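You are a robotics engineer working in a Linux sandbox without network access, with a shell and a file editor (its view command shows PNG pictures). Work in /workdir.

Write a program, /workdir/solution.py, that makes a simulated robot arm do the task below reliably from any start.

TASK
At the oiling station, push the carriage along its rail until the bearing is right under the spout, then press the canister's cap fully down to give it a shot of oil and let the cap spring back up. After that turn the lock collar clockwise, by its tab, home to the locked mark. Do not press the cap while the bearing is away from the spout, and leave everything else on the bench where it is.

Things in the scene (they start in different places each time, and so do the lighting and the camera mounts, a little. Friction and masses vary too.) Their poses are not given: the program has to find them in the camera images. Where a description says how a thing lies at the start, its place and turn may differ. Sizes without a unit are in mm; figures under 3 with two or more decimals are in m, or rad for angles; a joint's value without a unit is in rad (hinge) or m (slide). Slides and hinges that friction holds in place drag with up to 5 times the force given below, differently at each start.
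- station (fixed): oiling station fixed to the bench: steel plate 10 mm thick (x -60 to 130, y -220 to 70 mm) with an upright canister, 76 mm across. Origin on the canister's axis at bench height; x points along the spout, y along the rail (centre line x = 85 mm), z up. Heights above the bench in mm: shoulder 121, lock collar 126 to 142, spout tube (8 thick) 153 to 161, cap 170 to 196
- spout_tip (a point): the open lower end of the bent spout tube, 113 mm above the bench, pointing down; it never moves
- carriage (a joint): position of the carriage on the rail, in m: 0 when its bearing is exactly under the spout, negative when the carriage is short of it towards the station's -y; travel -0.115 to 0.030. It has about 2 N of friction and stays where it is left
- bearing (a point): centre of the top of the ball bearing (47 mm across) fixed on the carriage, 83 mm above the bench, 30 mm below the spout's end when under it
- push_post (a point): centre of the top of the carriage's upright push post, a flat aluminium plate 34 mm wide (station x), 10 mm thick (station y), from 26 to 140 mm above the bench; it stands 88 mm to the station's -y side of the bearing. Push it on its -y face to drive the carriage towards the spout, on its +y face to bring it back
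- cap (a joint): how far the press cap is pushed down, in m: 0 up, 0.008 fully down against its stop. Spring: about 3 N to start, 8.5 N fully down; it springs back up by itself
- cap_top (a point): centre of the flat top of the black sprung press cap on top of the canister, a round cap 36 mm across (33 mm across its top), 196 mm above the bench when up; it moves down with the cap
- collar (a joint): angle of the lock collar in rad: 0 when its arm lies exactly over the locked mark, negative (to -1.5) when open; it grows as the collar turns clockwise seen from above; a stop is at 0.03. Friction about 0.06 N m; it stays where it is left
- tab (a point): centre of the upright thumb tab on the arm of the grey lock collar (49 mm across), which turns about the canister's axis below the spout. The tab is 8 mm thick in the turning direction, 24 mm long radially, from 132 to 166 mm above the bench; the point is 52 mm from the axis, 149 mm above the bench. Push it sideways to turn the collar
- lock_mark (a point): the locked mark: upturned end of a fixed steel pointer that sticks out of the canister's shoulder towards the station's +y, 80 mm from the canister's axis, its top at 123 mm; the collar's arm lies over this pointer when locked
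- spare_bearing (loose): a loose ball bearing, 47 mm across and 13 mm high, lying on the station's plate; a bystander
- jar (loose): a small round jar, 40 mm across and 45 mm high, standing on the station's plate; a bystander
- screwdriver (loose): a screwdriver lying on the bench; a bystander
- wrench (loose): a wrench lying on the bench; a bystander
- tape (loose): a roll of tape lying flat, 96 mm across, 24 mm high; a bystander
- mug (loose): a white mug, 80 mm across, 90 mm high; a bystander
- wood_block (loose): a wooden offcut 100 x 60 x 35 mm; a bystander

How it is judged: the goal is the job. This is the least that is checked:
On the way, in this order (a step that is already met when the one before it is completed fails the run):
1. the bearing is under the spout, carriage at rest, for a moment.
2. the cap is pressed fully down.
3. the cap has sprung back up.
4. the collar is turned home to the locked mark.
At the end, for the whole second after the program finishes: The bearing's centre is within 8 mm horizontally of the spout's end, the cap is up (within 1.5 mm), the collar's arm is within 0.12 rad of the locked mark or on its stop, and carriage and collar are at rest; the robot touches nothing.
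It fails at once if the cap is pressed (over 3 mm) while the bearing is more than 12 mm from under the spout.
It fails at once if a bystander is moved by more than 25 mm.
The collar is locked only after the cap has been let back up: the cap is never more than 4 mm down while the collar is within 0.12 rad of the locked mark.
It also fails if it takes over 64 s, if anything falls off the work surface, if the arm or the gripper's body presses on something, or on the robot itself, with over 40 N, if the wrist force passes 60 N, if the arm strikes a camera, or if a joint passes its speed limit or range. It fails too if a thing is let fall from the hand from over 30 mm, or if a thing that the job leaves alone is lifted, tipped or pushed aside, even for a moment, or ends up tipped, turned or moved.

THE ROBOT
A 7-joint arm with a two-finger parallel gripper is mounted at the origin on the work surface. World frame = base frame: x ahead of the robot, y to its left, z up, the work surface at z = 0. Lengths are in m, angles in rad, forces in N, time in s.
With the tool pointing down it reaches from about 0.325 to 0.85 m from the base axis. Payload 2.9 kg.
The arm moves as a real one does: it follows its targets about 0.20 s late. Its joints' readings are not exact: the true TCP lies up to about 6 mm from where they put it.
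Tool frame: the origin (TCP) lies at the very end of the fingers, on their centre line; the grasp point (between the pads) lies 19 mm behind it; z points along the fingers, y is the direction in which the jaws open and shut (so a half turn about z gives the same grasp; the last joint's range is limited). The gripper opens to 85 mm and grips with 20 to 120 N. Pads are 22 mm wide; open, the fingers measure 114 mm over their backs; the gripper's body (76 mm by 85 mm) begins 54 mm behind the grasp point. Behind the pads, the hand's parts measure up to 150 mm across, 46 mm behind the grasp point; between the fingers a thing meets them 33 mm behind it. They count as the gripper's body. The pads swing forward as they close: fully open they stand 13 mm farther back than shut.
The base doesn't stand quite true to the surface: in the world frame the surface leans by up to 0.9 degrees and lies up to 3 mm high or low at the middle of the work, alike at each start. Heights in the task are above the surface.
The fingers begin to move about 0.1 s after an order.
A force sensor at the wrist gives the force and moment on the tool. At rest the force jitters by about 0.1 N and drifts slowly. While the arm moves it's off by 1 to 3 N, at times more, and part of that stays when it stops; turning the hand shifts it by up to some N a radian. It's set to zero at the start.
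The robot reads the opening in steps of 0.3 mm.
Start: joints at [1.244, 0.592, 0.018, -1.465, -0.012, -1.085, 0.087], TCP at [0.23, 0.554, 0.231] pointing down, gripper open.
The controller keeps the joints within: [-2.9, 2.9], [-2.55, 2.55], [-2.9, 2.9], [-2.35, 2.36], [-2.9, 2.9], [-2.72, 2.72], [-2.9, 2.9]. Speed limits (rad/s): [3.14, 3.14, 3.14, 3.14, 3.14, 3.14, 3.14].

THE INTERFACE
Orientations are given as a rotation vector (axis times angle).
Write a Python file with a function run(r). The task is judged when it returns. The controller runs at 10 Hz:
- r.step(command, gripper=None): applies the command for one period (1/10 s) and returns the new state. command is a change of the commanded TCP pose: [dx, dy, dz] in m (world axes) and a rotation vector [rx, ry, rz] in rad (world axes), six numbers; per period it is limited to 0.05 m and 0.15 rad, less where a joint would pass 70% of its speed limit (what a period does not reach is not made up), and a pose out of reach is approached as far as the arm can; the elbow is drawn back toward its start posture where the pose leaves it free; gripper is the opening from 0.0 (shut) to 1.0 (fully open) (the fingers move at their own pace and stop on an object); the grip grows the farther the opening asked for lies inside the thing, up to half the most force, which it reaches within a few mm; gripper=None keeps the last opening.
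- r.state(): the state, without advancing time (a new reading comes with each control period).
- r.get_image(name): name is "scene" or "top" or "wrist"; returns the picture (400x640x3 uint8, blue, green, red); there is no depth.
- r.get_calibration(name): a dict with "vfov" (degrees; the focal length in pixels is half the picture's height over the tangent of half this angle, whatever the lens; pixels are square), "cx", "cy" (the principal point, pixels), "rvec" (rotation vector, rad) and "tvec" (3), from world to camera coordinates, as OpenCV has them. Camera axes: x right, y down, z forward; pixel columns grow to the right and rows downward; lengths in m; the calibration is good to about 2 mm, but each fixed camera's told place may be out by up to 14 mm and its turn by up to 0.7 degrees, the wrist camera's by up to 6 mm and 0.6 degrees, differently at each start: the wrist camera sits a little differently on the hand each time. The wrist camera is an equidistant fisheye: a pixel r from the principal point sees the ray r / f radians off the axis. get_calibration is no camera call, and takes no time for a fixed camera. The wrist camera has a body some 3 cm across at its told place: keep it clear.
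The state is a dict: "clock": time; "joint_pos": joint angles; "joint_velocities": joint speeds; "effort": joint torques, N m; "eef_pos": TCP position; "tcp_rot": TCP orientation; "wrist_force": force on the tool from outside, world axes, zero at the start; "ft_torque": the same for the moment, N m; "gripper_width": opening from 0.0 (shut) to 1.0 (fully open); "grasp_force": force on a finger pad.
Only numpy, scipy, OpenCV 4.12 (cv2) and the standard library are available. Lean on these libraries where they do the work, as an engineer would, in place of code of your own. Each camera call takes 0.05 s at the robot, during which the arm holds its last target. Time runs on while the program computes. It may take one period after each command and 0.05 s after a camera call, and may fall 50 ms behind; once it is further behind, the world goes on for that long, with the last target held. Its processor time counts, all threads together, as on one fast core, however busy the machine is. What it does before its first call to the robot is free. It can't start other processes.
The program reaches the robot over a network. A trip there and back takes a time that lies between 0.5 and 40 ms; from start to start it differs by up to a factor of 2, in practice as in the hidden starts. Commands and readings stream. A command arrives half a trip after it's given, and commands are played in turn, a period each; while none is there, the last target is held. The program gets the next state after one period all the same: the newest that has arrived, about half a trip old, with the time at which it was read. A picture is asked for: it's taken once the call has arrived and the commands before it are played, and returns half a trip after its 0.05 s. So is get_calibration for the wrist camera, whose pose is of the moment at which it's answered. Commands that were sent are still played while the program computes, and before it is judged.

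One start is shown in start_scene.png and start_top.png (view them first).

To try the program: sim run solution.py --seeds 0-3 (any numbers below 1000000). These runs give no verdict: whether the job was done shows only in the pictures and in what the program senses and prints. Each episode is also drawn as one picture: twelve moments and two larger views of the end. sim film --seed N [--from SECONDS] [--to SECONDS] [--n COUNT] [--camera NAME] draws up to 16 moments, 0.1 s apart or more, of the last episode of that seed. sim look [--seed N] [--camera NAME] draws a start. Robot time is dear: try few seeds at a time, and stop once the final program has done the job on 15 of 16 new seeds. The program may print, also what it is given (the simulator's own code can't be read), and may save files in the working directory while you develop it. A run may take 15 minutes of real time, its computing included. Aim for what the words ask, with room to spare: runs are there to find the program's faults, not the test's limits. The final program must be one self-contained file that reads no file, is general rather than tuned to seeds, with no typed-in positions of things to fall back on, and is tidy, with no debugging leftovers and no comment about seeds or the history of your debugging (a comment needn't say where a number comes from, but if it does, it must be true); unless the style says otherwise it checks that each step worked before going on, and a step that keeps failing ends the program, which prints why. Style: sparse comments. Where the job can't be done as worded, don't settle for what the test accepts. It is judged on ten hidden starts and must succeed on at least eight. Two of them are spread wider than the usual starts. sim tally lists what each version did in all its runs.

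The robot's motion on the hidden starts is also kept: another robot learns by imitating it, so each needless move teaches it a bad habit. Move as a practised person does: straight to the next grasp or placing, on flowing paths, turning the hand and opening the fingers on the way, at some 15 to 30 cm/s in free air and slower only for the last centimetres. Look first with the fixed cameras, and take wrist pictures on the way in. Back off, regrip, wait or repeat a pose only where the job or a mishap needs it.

View /workdir/start_scene.png

View /workdir/start_top.png

```bash
cd /workdir; ls -la; sim --help; sim run --help; sim look --help; sim film --help; nproc; python3 -c "import cv2,scipy,numpy;print(cv2.__version__,scipy.__version__,numpy.__version__)"
```

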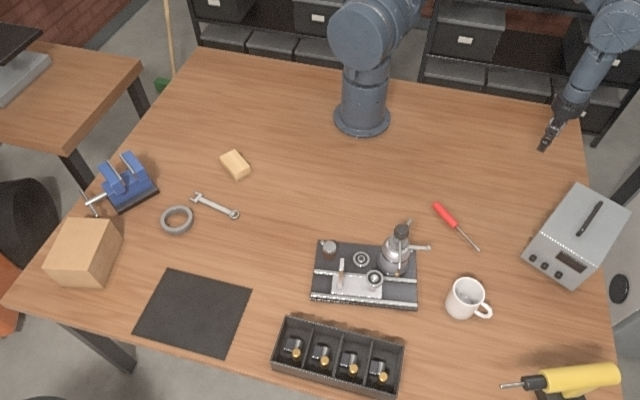

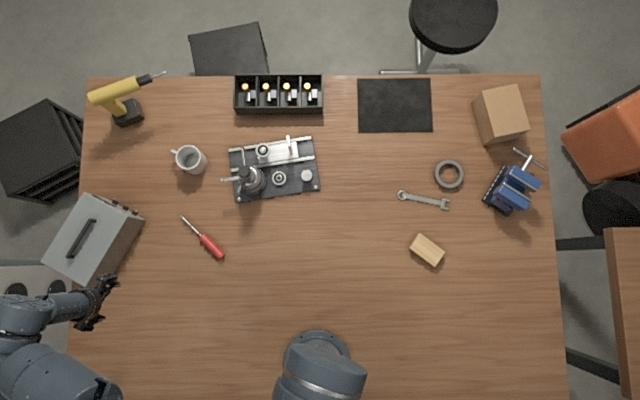

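```text
total 708
drwxr-xr-x  3 agent agent   4096 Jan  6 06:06 .
drwxr-xr-x 23 root  root    4096 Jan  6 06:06 ..
drwxr-xr-x  2 agent agent   4096 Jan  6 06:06 pics
-rw-r--r--  1 agent agent 361062 Jan  1  1970 start_scene.png
-rw-r--r--  1 agent agent 346776 Jan  1  1970 start_top.png
usage: sim [-h] {run,look,film,tally} ...

positional arguments:
  {run,look,film,tally}

options:
  -h, --help            show this help message and exit
usage: sim run [-h] [--seeds SEEDS] [--film] program

positional arguments:
  program

options:
  -h, --help     show this help message and exit
  --seeds SEEDS
  --film
usage: sim look [-h] [--seed SEED] [--camera CAMERA]

options:
  -h, --help       show this help message and exit
  --seed SEED
  --camera CAMERA
usage: sim film [-h] [--seed SEED] [--from START] [--to STOP] [--n N]
                [--camera CAMERA]

options:
  -h, --help       show this help message and exit
  --seed SEED
  --from START
  --to STOP
  --n N
  --camera CAMERA
4
4.12.0 1.16.1 2.3.5
```

```bash
cd /workdir; mkdir -p d; cat > grab.py <<'E'
import numpy as np, cv2, pickle, time, os
def run(r):
    s=r.state(); out={'s':s}
    for n in ['scene','top','wrist']:
        out[n]=(r.get_image(n), r.get_calibration(n))
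        print(n,out[n][1])
    print(s)
    k=len([f for f in os.listdir('/workdir/d') if f.startswith('g')])
    pickle.dump(out,open('/workdir/d/g%02d.pkl'%k,'wb'))
E
time sim run grab.py --seeds 0-1; ls d pics; sim tally
```

```bash
cd /workdir; sim look --seed 2; sim look --seed 3 --camera top; ls pics
```

```text
seed 0: ran (1.47 s)
  peaks (forces smoothed over 0.04 s; joint_speed as a share of its limit): {'wrist_N': 0.16, 'joint_speed': 0.0}
  printed:
    scene {'vfov': 51.0256801057917, 'cx': 322.4380546712569, 'cy': 197.85633633311545, 'rvec': array([ 1.63308516,  2.09438873, -0.66650762]), 'tvec': array([ 0.15178886, -0.30141169,  1.57554746])}
    top {'vfov': 49.96276583163809, 'cx': 323.1759830444026, 'cy': 195.03439192124407, 'rvec': array([ 2.14410767, -2.13443802,  0.14682238]), 'tvec': array([-0.03879468,  0.52474938,  1.35686303])}
    wrist {'vfov': 65.70646984690485, 'cx': 318.67579542758597, 'cy': 201.82415490459599, 'rvec': array([-2.75209454,  0.54838166,  0.09533848]), 'tvec': array([-0.01024352,  0.51742214,  0.57820799])}
    {'clock': 0.0, 'joint_pos': array([ 1.24353552,  0.59200682,  0.01997366, -1.4712555 , -0.01051885,
           -1.08489478,  0.08723073]), 'joint_velocities': array([-0.0059248 , -0.00128994, -0.0043936 ,  0.00081316, -0.00108553,
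            0.00011296,  0.0002891 ]), 'effort': array([ 6.17370923e-02, -1.27731301e+02, -6.99140993e+00,  2.25122122e+01,
           -1.76906756e+00, -4.88909809e-02,  6.65139398e-02]), 'eef_pos': array([0.22803037, 0.55142081, 0.22889893]), 'tcp_rot': array([ 2.61021113,  1.74361299, -0.00972591]), 'wrist_force': array([0., 0., 0.]), 'ft_torque': array([-0.00245353, -0.00158704, -0.0036905 ]), 'grasp_force': 0.0, 'gripper_width': 0.9993442622950818}
seed 1: ran (1.47 s)
  peaks (forces smoothed over 0.04 s; joint_speed as a share of its limit): {'wrist_N': 0.16, 'joint_speed': 0.0}
  printed:
    scene {'vfov': 51.0256801057917, 'cx': 322.4380546712569, 'cy': 197.85633633311545, 'rvec': array([ 1.63930398,  2.14571248, -0.66307128]), 'tvec': array([ 0.18037944, -0.35060702,  1.54983007])}
    top {'vfov': 49.96276583163809, 'cx': 323.1759830444026, 'cy': 195.03439192124407, 'rvec': array([ 2.16054646, -2.12834145,  0.17120657]), 'tvec': array([-0.04302072,  0.51721495,  1.33110825])}
    wrist {'vfov': 65.70646984690485, 'cx': 318.67579542758597, 'cy': 201.82415490459599, 'rvec': array([-2.75208531,  0.54844471,  0.09532375]), 'tvec': array([-0.01025956,  0.51742105,  0.57820767])}
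    {'clock': 0.0, 'joint_pos': array([ 1.24355522,  0.59202487,  0.0199462 , -1.4712751 , -0.01051329,
           -1.08484269,  0.08719181]), 'joint_velocities': array([-0.00581301, -0.00100605, -0.00293517,  0.00147447, -0.00098957,
           -0.00046729,  0.00050811]), 'effort': array([ 7.14247201e-02, -1.27659216e+02, -6.95675597e+00,  2.25980215e+01,
           -1.70485502e+00, -2.12052324e-02,  6.53852802e-02]), 'eef_pos': array([0.228033  , 0.55142245, 0.22888382]), 'tcp_rot': array([ 2.61018318,  1.74365718, -0.00969897]), 'wrist_force': array([0., 0., 0.]), 'ft_torque': array([ 0.00364182, -0.00833233,  0.0024652 ]), 'grasp_force': 0.0, 'gripper_width': 0.9993442622950818}
2 run
d:
g00.pkl
g01.pkl

pics:
version 1, grab.py: 2 runs, on seeds 0-1; peak wrist force 0 N, highest fall 0 mm, largest shift of a thing to be left alone 0 mm
The program as it stands hasn't run.

real	0m11.129s
user	0m0.052s
sys	0m0.025s
```

```text
picture: /workdir/pics/look_1.png
picture: /workdir/pics/look_2.png
look_1.png
look_2.png
```

```bash
cd /workdir; sim run grab.py --seeds 2-11 | grep -c ran; ls d pics; cat > v.py <<'E'
import pickle,cv2,numpy as np,glob
G=[pickle.load(open(f,'rb')) for f in sorted(glob.glob('d/g*.pkl'))]
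for n in ['top','scene']:
    cv2.imwrite('m_%s.png'%n,np.vstack([np.hstack([G[3*i+j][n][0] for j in range(3)]) for i in range(4)]))
cv2.imwrite('m_wrist.png',G[0]['wrist'][0])
E
python3 v.py
```

View /workdir/m_top.png

View /workdir/m_scene.png

View /workdir/m_wrist.png

```text
10
d:
g00.pkl
g01.pkl
g02.pkl
g03.pkl
g04.pkl
g05.pkl
g06.pkl
g07.pkl
g08.pkl
g09.pkl
g10.pkl
g11.pkl

pics:
look_1.png
look_2.png
```

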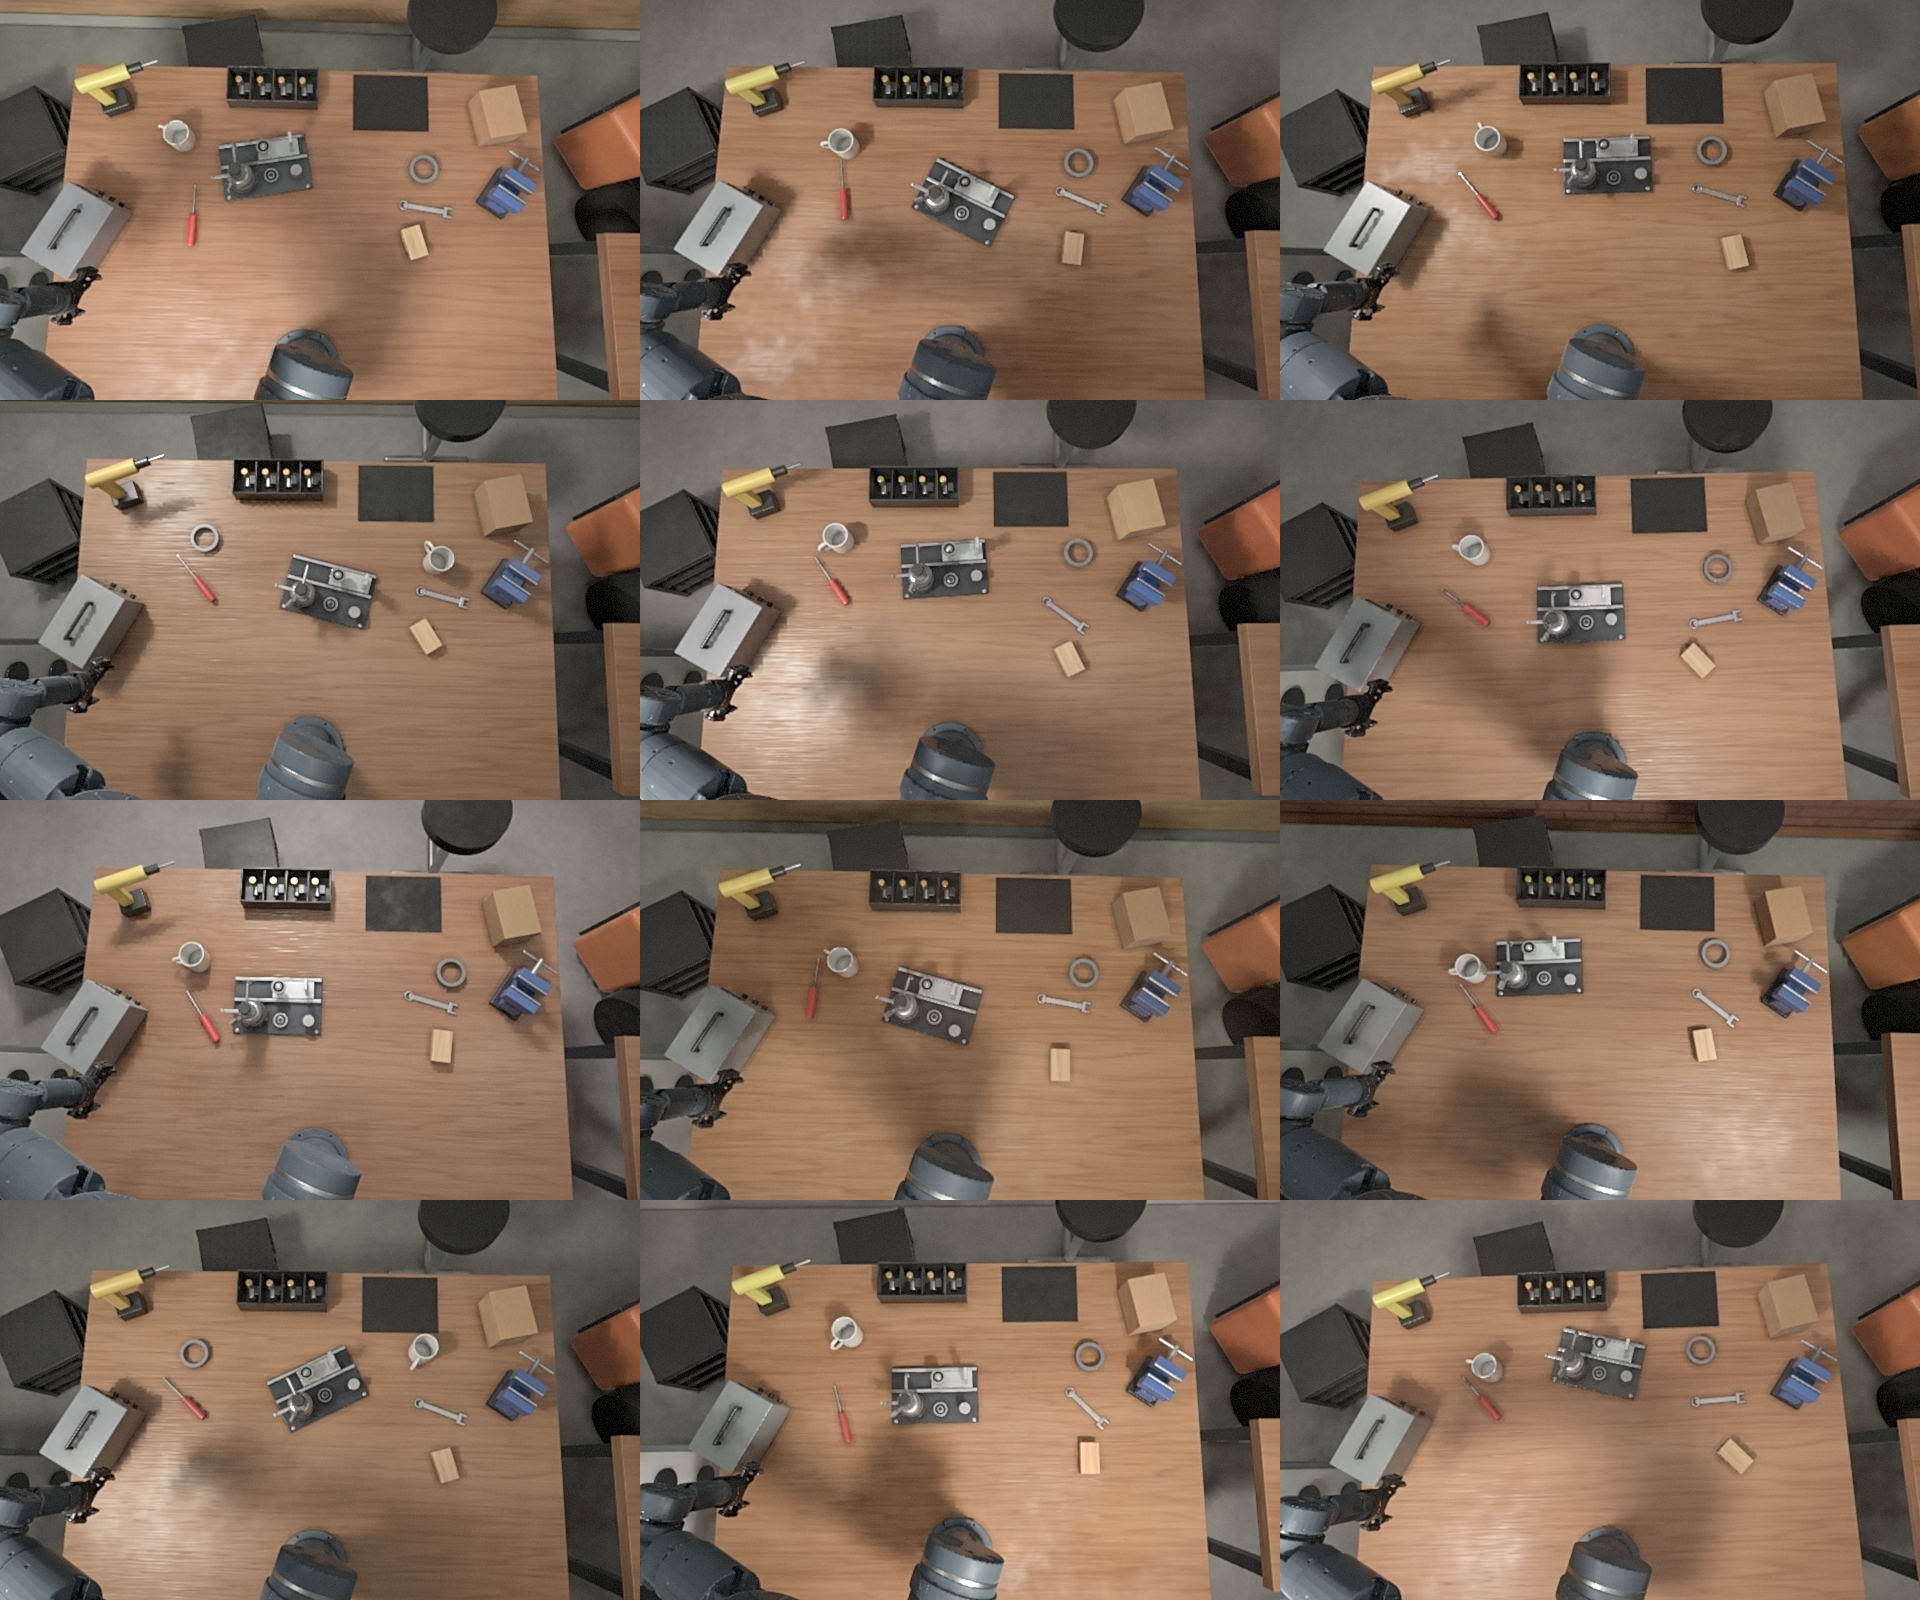

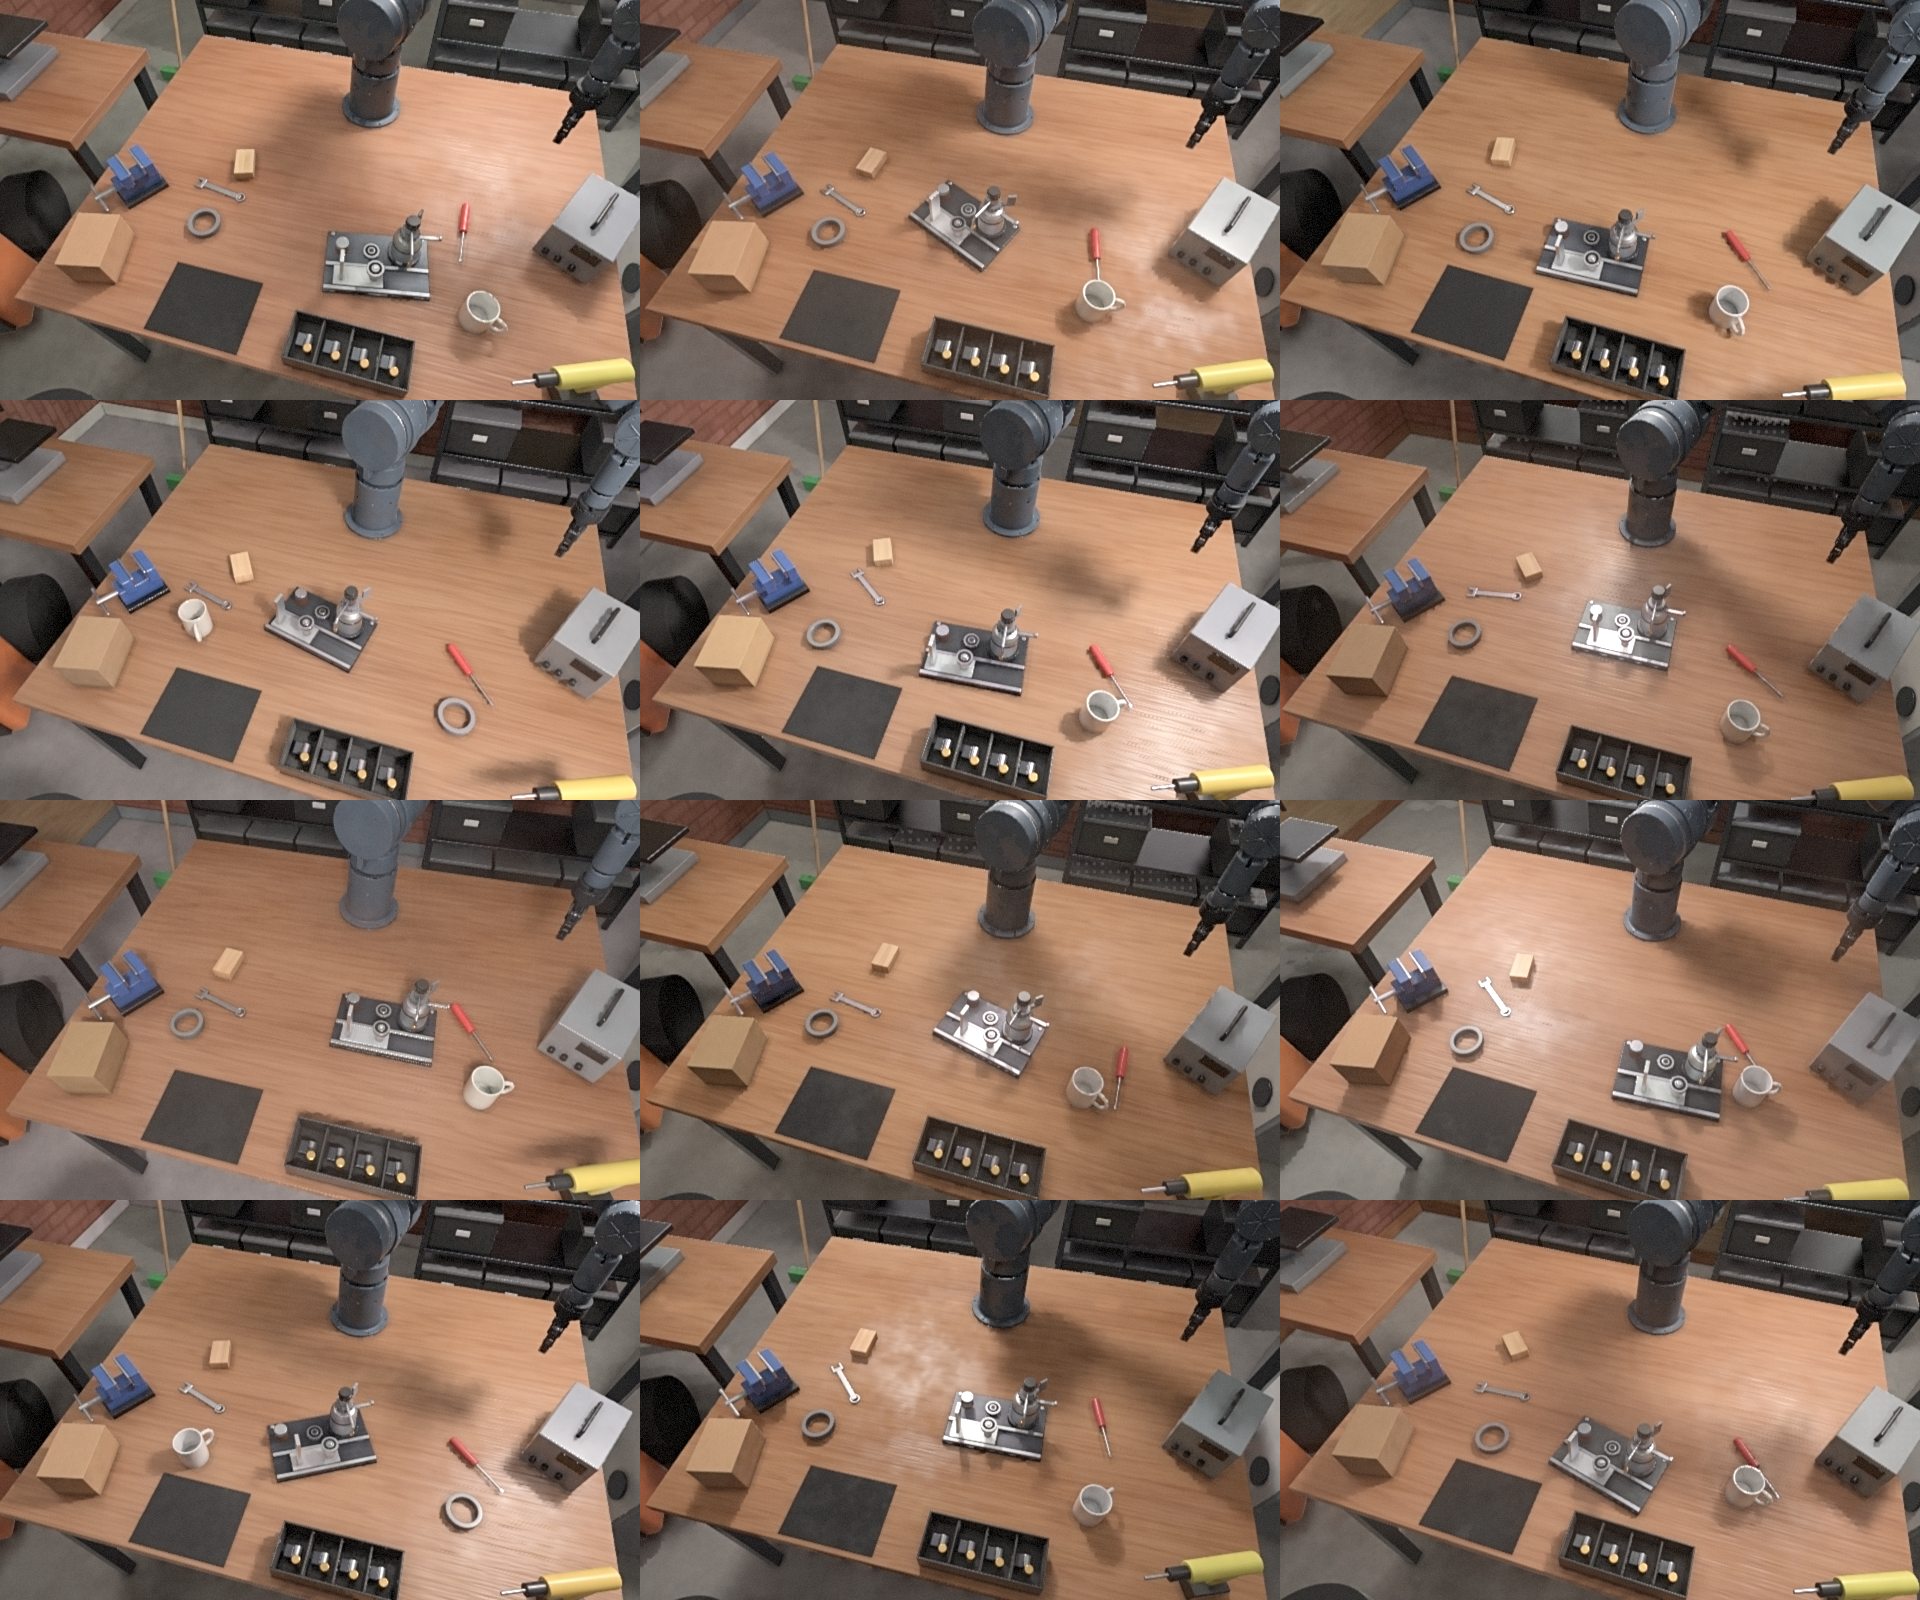

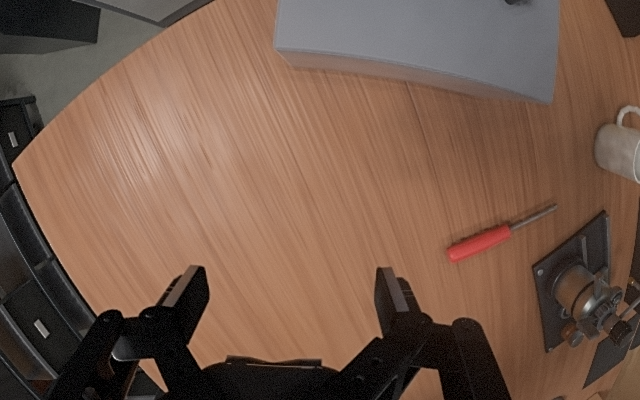

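```bash
cd /workdir; cat > v2.py <<'E'
import pickle,cv2,numpy as np,glob
from scipy.spatial.transform import Rotation as R
np.set_printoptions(precision=4,suppress=True)
G=[pickle.load(open(f,'rb')) for f in sorted(glob.glob('d/g*.pkl'))]
g=G[0];c=g['wrist'][1];Rc=R.from_rotvec(c['rvec']).as_matrix();pc=-Rc.T@c['tvec']
Rt=R.from_rotvec(g['s']['tcp_rot']).as_matrix()
print(Rt);print('cam in tool',Rt.T@(pc-g['s']['eef_pos']));print(Rt.T@Rc.T)
for n in ['top','scene']:
  for g in G[:3]:
    c=g[n][1];Rc=R.from_rotvec(c['rvec']).as_matrix();print(n,-Rc.T@c['tvec'],Rc[2])
T=[]
for i,(a,b) in zip([0,1,5,10],[((265,165),(378,260)),((322,200),(325,222)),((300,210),(345,230)),((292,192),(355,218))]):
    T.append(np.vstack([cv2.resize(G[i][n][0][p[1]-55:p[1]+55,p[0]-65:p[0]+65],None,fx=4,fy=4,interpolation=cv2.INTER_CUBIC) for n,p in (('top',a),('scene',b))]))
cv2.imwrite('z.png',np.hstack(T))
cv2.imwrite('z2.png',np.vstack([np.hstack([G[3*i+j]['wrist'][0] for j in range(3)]) for i in range(2)]))
E
python3 v2.py
```

View /workdir/z.png

View /workdir/z2.png

```text
[[ 0.3829  0.9238 -0.0037]
 [ 0.9238 -0.3829 -0.0056]
 [-0.0066 -0.0013 -1.    ]]
cam in tool [ 0.0832  0.0112 -0.1439]
[[-0.0006 -0.9447 -0.3278]
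 [ 1.     -0.0008  0.0003]
 [-0.0006 -0.3278  0.9447]]
top [ 0.3085 -0.0285  1.3947] [ 0.1527 -0.0049 -0.9883]
top [ 0.3189 -0.0524  1.419 ] [ 0.1476  0.0115 -0.989 ]
top [ 0.3133 -0.0611  1.4046] [ 0.1506  0.0397 -0.9878]
scene [1.1709 0.1313 1.0813] [-0.5448 -0.1479 -0.8254]
scene [1.1833 0.1081 1.0883] [-0.579  -0.1233 -0.806 ]
scene [1.1533 0.141  1.0751] [-0.5621 -0.1355 -0.8159]
```

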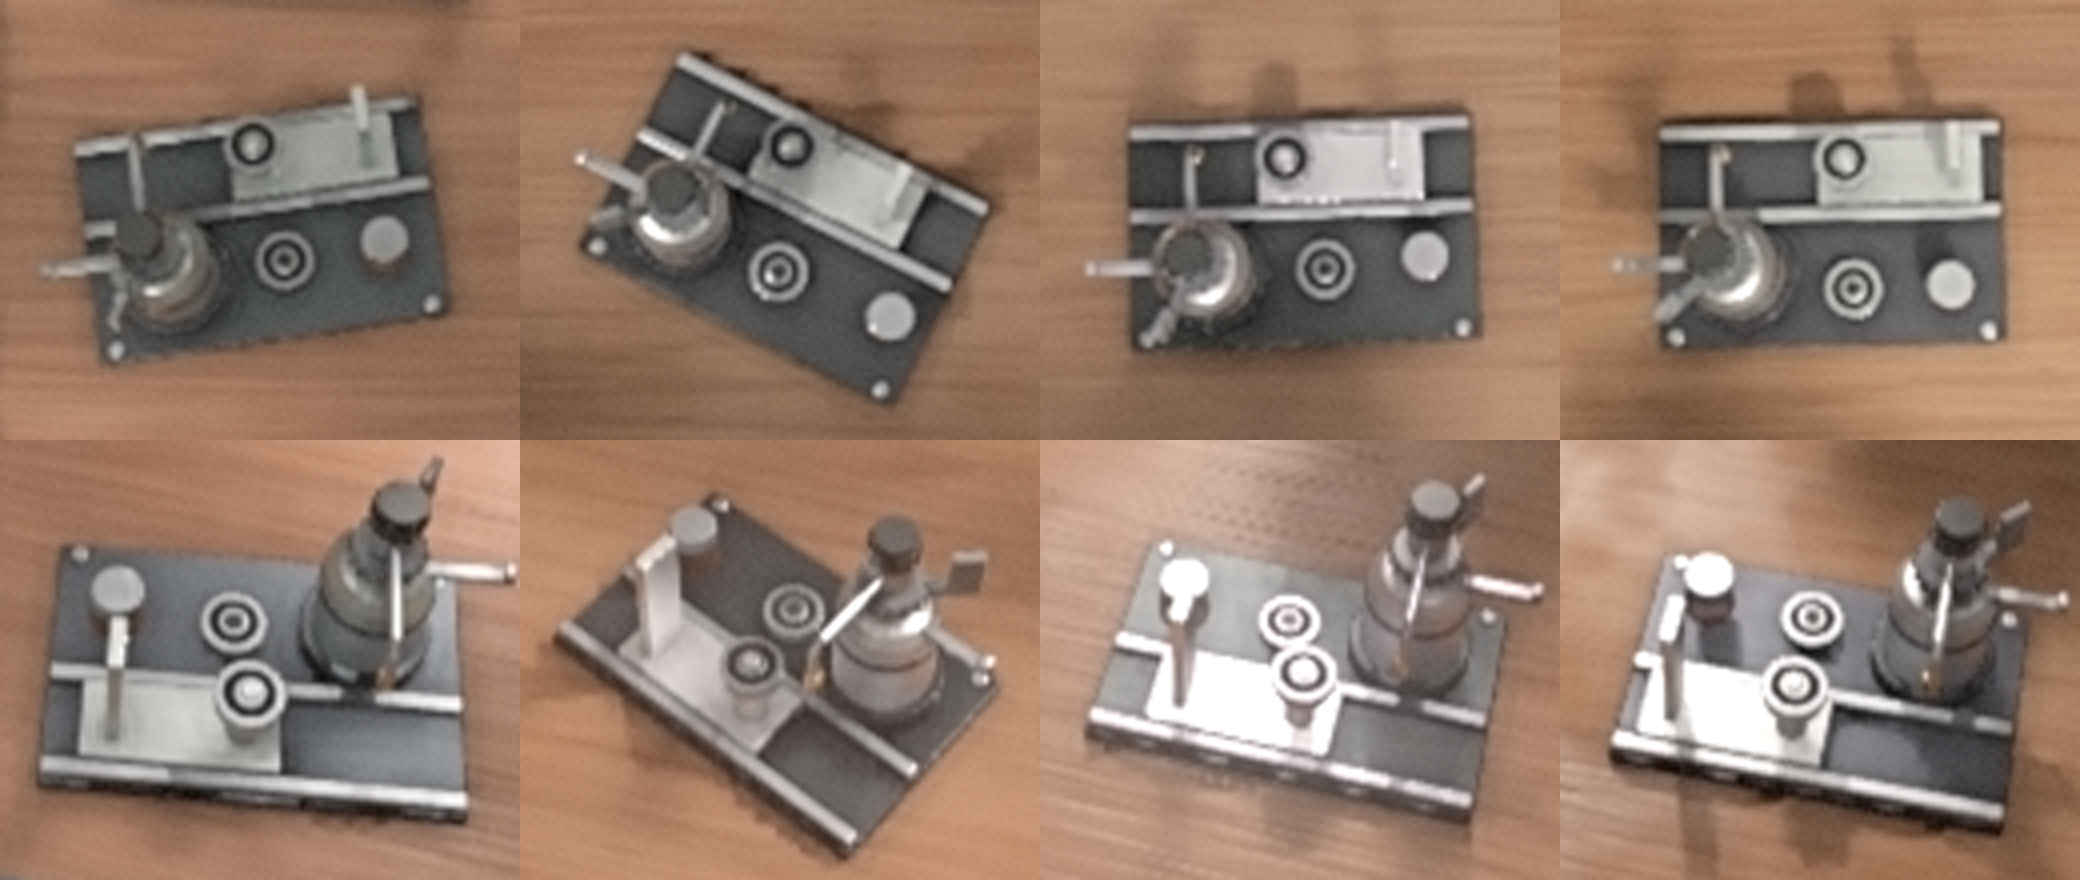

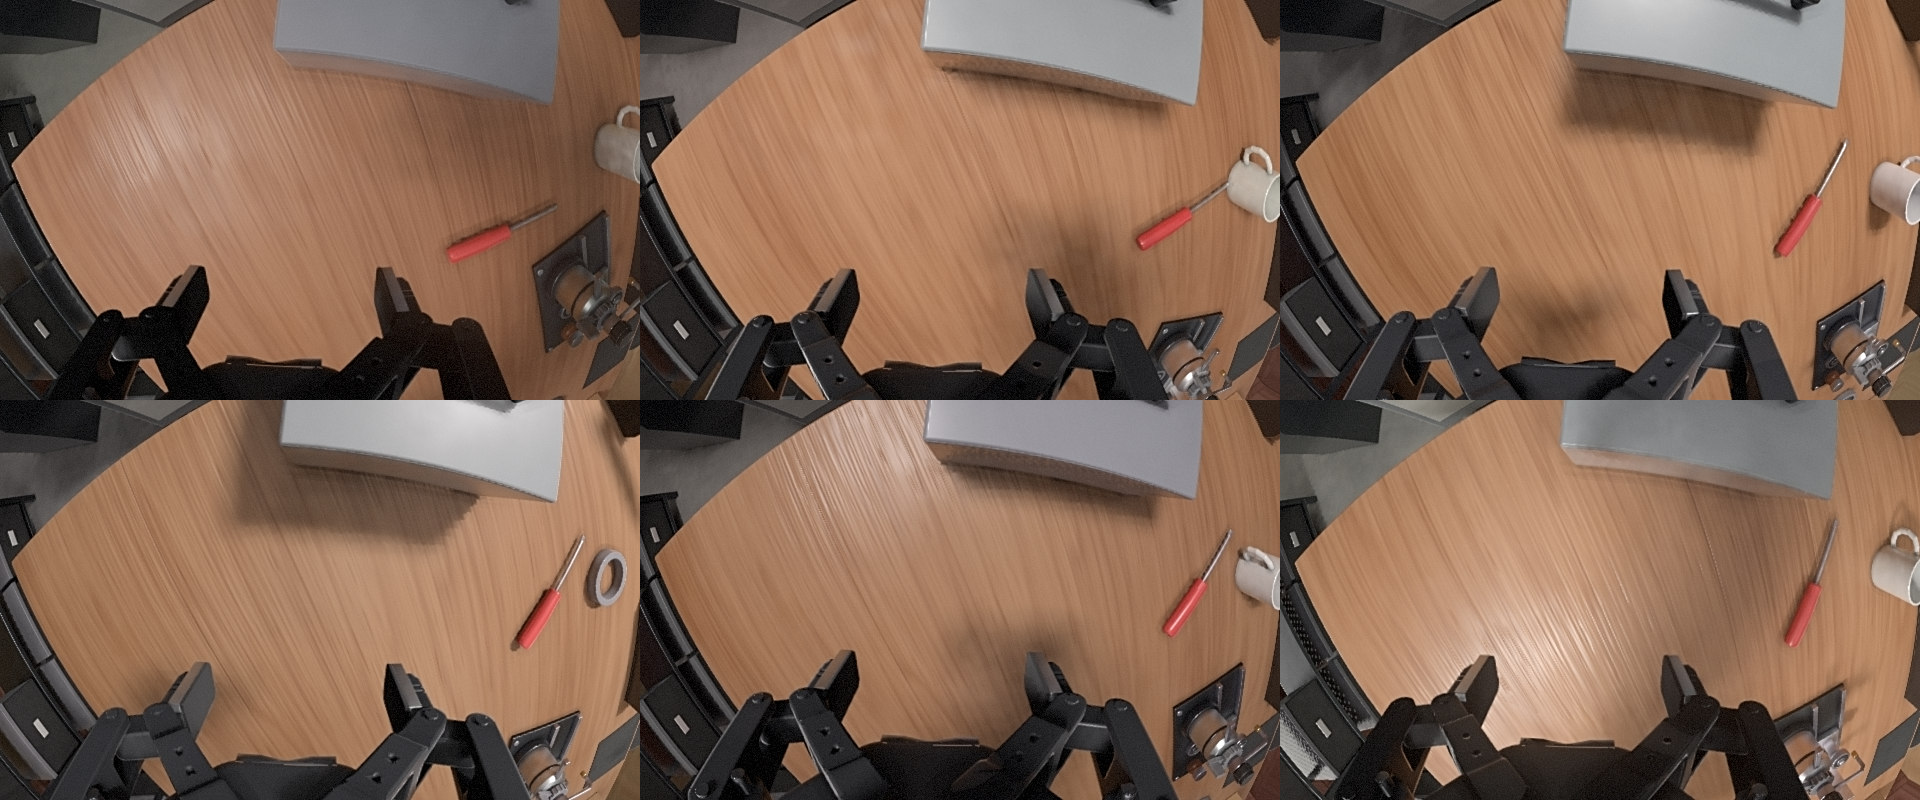

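```bash
cd /workdir; cat > coarse.py <<'E'
import numpy as np, cv2
from scipy.spatial.transform import Rotation as Rot
def rz(a):
    c,s=np.cos(a),np.sin(a); return np.array([[c,-s,0],[s,c,0],[0,0,1.]])
def proj(cal,P):
    f=200/np.tan(np.radians(cal['vfov'])/2)
    X=P@Rot.from_rotvec(cal['rvec']).as_matrix().T+cal['tvec']
    return X[...,:2]/X[...,2:]*f+[cal['cx'],cal['cy']]
def find(img,cal,dbg=False):
    res=.005
    xs,ys=np.arange(.1,1.,res),np.arange(-.7,.7,res)
    P=np.stack([*np.meshgrid(xs,ys),np.full((len(ys),len(xs)),.012)],-1)
    v=cv2.remap(img,proj(cal,P).astype(np.float32),None,cv2.INTER_LINEAR).astype(np.float32)
    wood=np.clip((v[...,2]-v[...,0])/(v.sum(2)+30)/.1,0,1)
    g=np.log(v.mean(2)+20)
    u=np.arange(-40,41)*res; U,V=np.meshgrid(u,u)
    best=[]
    for a in np.radians(np.arange(0,360,5)):
        x=U*np.cos(a)+V*np.sin(a)+.035; y=-U*np.sin(a)+V*np.cos(a)-.075
        d=np.maximum(abs(x-.035)-.095,abs(y+.075)-.145)
        ring=(d>.002)&(d<.02); ins=(d<-.002)&(d>-.025)
        k1=ring/ring.sum()-ins/ins.sum()
        dr=np.minimum(abs(x-.05),abs(x-.12))
        rail=(dr<.004)&(d<0); fl=(x>-.05)&(x<.04)&(y<-.05)&(d<-.005)
        k2=rail/rail.sum()-fl/fl.sum()
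        s1=cv2.filter2D(wood,-1,k1.astype(np.float32)); s2=cv2.filter2D(g,-1,k2.astype(np.float32))
        s=s1*np.clip(s2,0,.5)*(s1>0)
        _,m,_,l=cv2.minMaxLoc(s)
        o=np.array([xs[l[0]],ys[l[1]],0])-rz(a)@[.035,-.075,0]
        best.append((m,o[0],o[1],a,s1[l[1],l[0]],s2[l[1],l[0]]))
    best.sort(reverse=True)
    return best
if __name__=='__main__':
    import pickle,glob,time
    np.set_printoptions(precision=3,suppress=True)
    for f in sorted(glob.glob('d/g*.pkl')):
        g=pickle.load(open(f,'rb'));t=time.time()
        b=find(*g['top']); o=[x for x in b if abs((x[3]-b[0][3]+np.pi)%(2*np.pi)-np.pi)>.4]
        print(np.array(b[0]),np.array(o[0]),np.array(find(*g['scene'])[0]),round(time.time()-t,2))
E
python3 coarse.py
```

```text
[0.284 0.568 0.233 0.175 0.785 0.362] [ 0.103  0.86  -0.36   3.142  0.296  0.349] [0.236 0.588 0.208 0.175 0.774 0.305] 1.36
[0.375 0.51  0.048 5.847 0.824 0.455] [0.158 0.92  0.175 1.571 0.322 0.491] [0.2   0.979 0.228 2.88  0.4   0.99 ] 1.15
[0.401 0.595 0.06  0.    0.802 0.527] [0.136 0.582 0.048 0.436 0.355 0.384] [0.3   0.575 0.075 0.    0.671 0.446] 1.06
[0.402 0.501 0.017 6.021 0.804 0.539] [0.195 0.92  0.17  1.571 0.39  0.533] [0.296 0.506 0.032 6.021 0.592 0.501] 1.07
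[0.314 0.574 0.092 0.087 0.73  0.43 ] [0.162 0.92  0.175 1.571 0.353 0.46 ] [0.307 0.569 0.082 0.087 0.722 0.425] 1.15
[0.4   0.445 0.11  0.    0.8   0.51 ] [ 0.118  0.86  -0.375  3.142  0.367  0.322] [0.183 0.959 0.028 2.88  0.366 1.046] 1.1
[0.432 0.46  0.21  0.    0.864 0.513] [0.133 0.98  0.04  3.142 0.334 0.398] [0.299 0.445 0.22  0.    0.598 0.58 ] 1.09
[0.266 0.496 0.137 6.021 0.532 0.524] [0.064 0.85  0.05  3.142 0.127 0.543] [0.2   0.496 0.137 6.021 0.639 0.313] 1.08
[0.291 0.579 0.252 0.087 0.792 0.367] [0.119 1.07  0.01  4.712 0.237 0.518] [0.198 0.589 0.257 0.087 0.598 0.331] 1.12
[0.405 0.512 0.058 0.436 0.809 0.629] [0.139 0.905 0.045 1.571 0.396 0.352] [0.317 0.492 0.053 0.436 0.634 0.499] 1.12
[0.354 0.455 0.16  0.    0.772 0.459] [ 0.115  0.855 -0.375  3.142  0.293  0.393] [0.19  0.999 0.363 2.88  0.38  0.529] 1.09
[0.31  0.626 0.097 6.021 0.699 0.444] [ 0.113  0.865 -0.375  3.142  0.321  0.352] [0.231 0.631 0.107 6.021 0.634 0.364] 1.18
```

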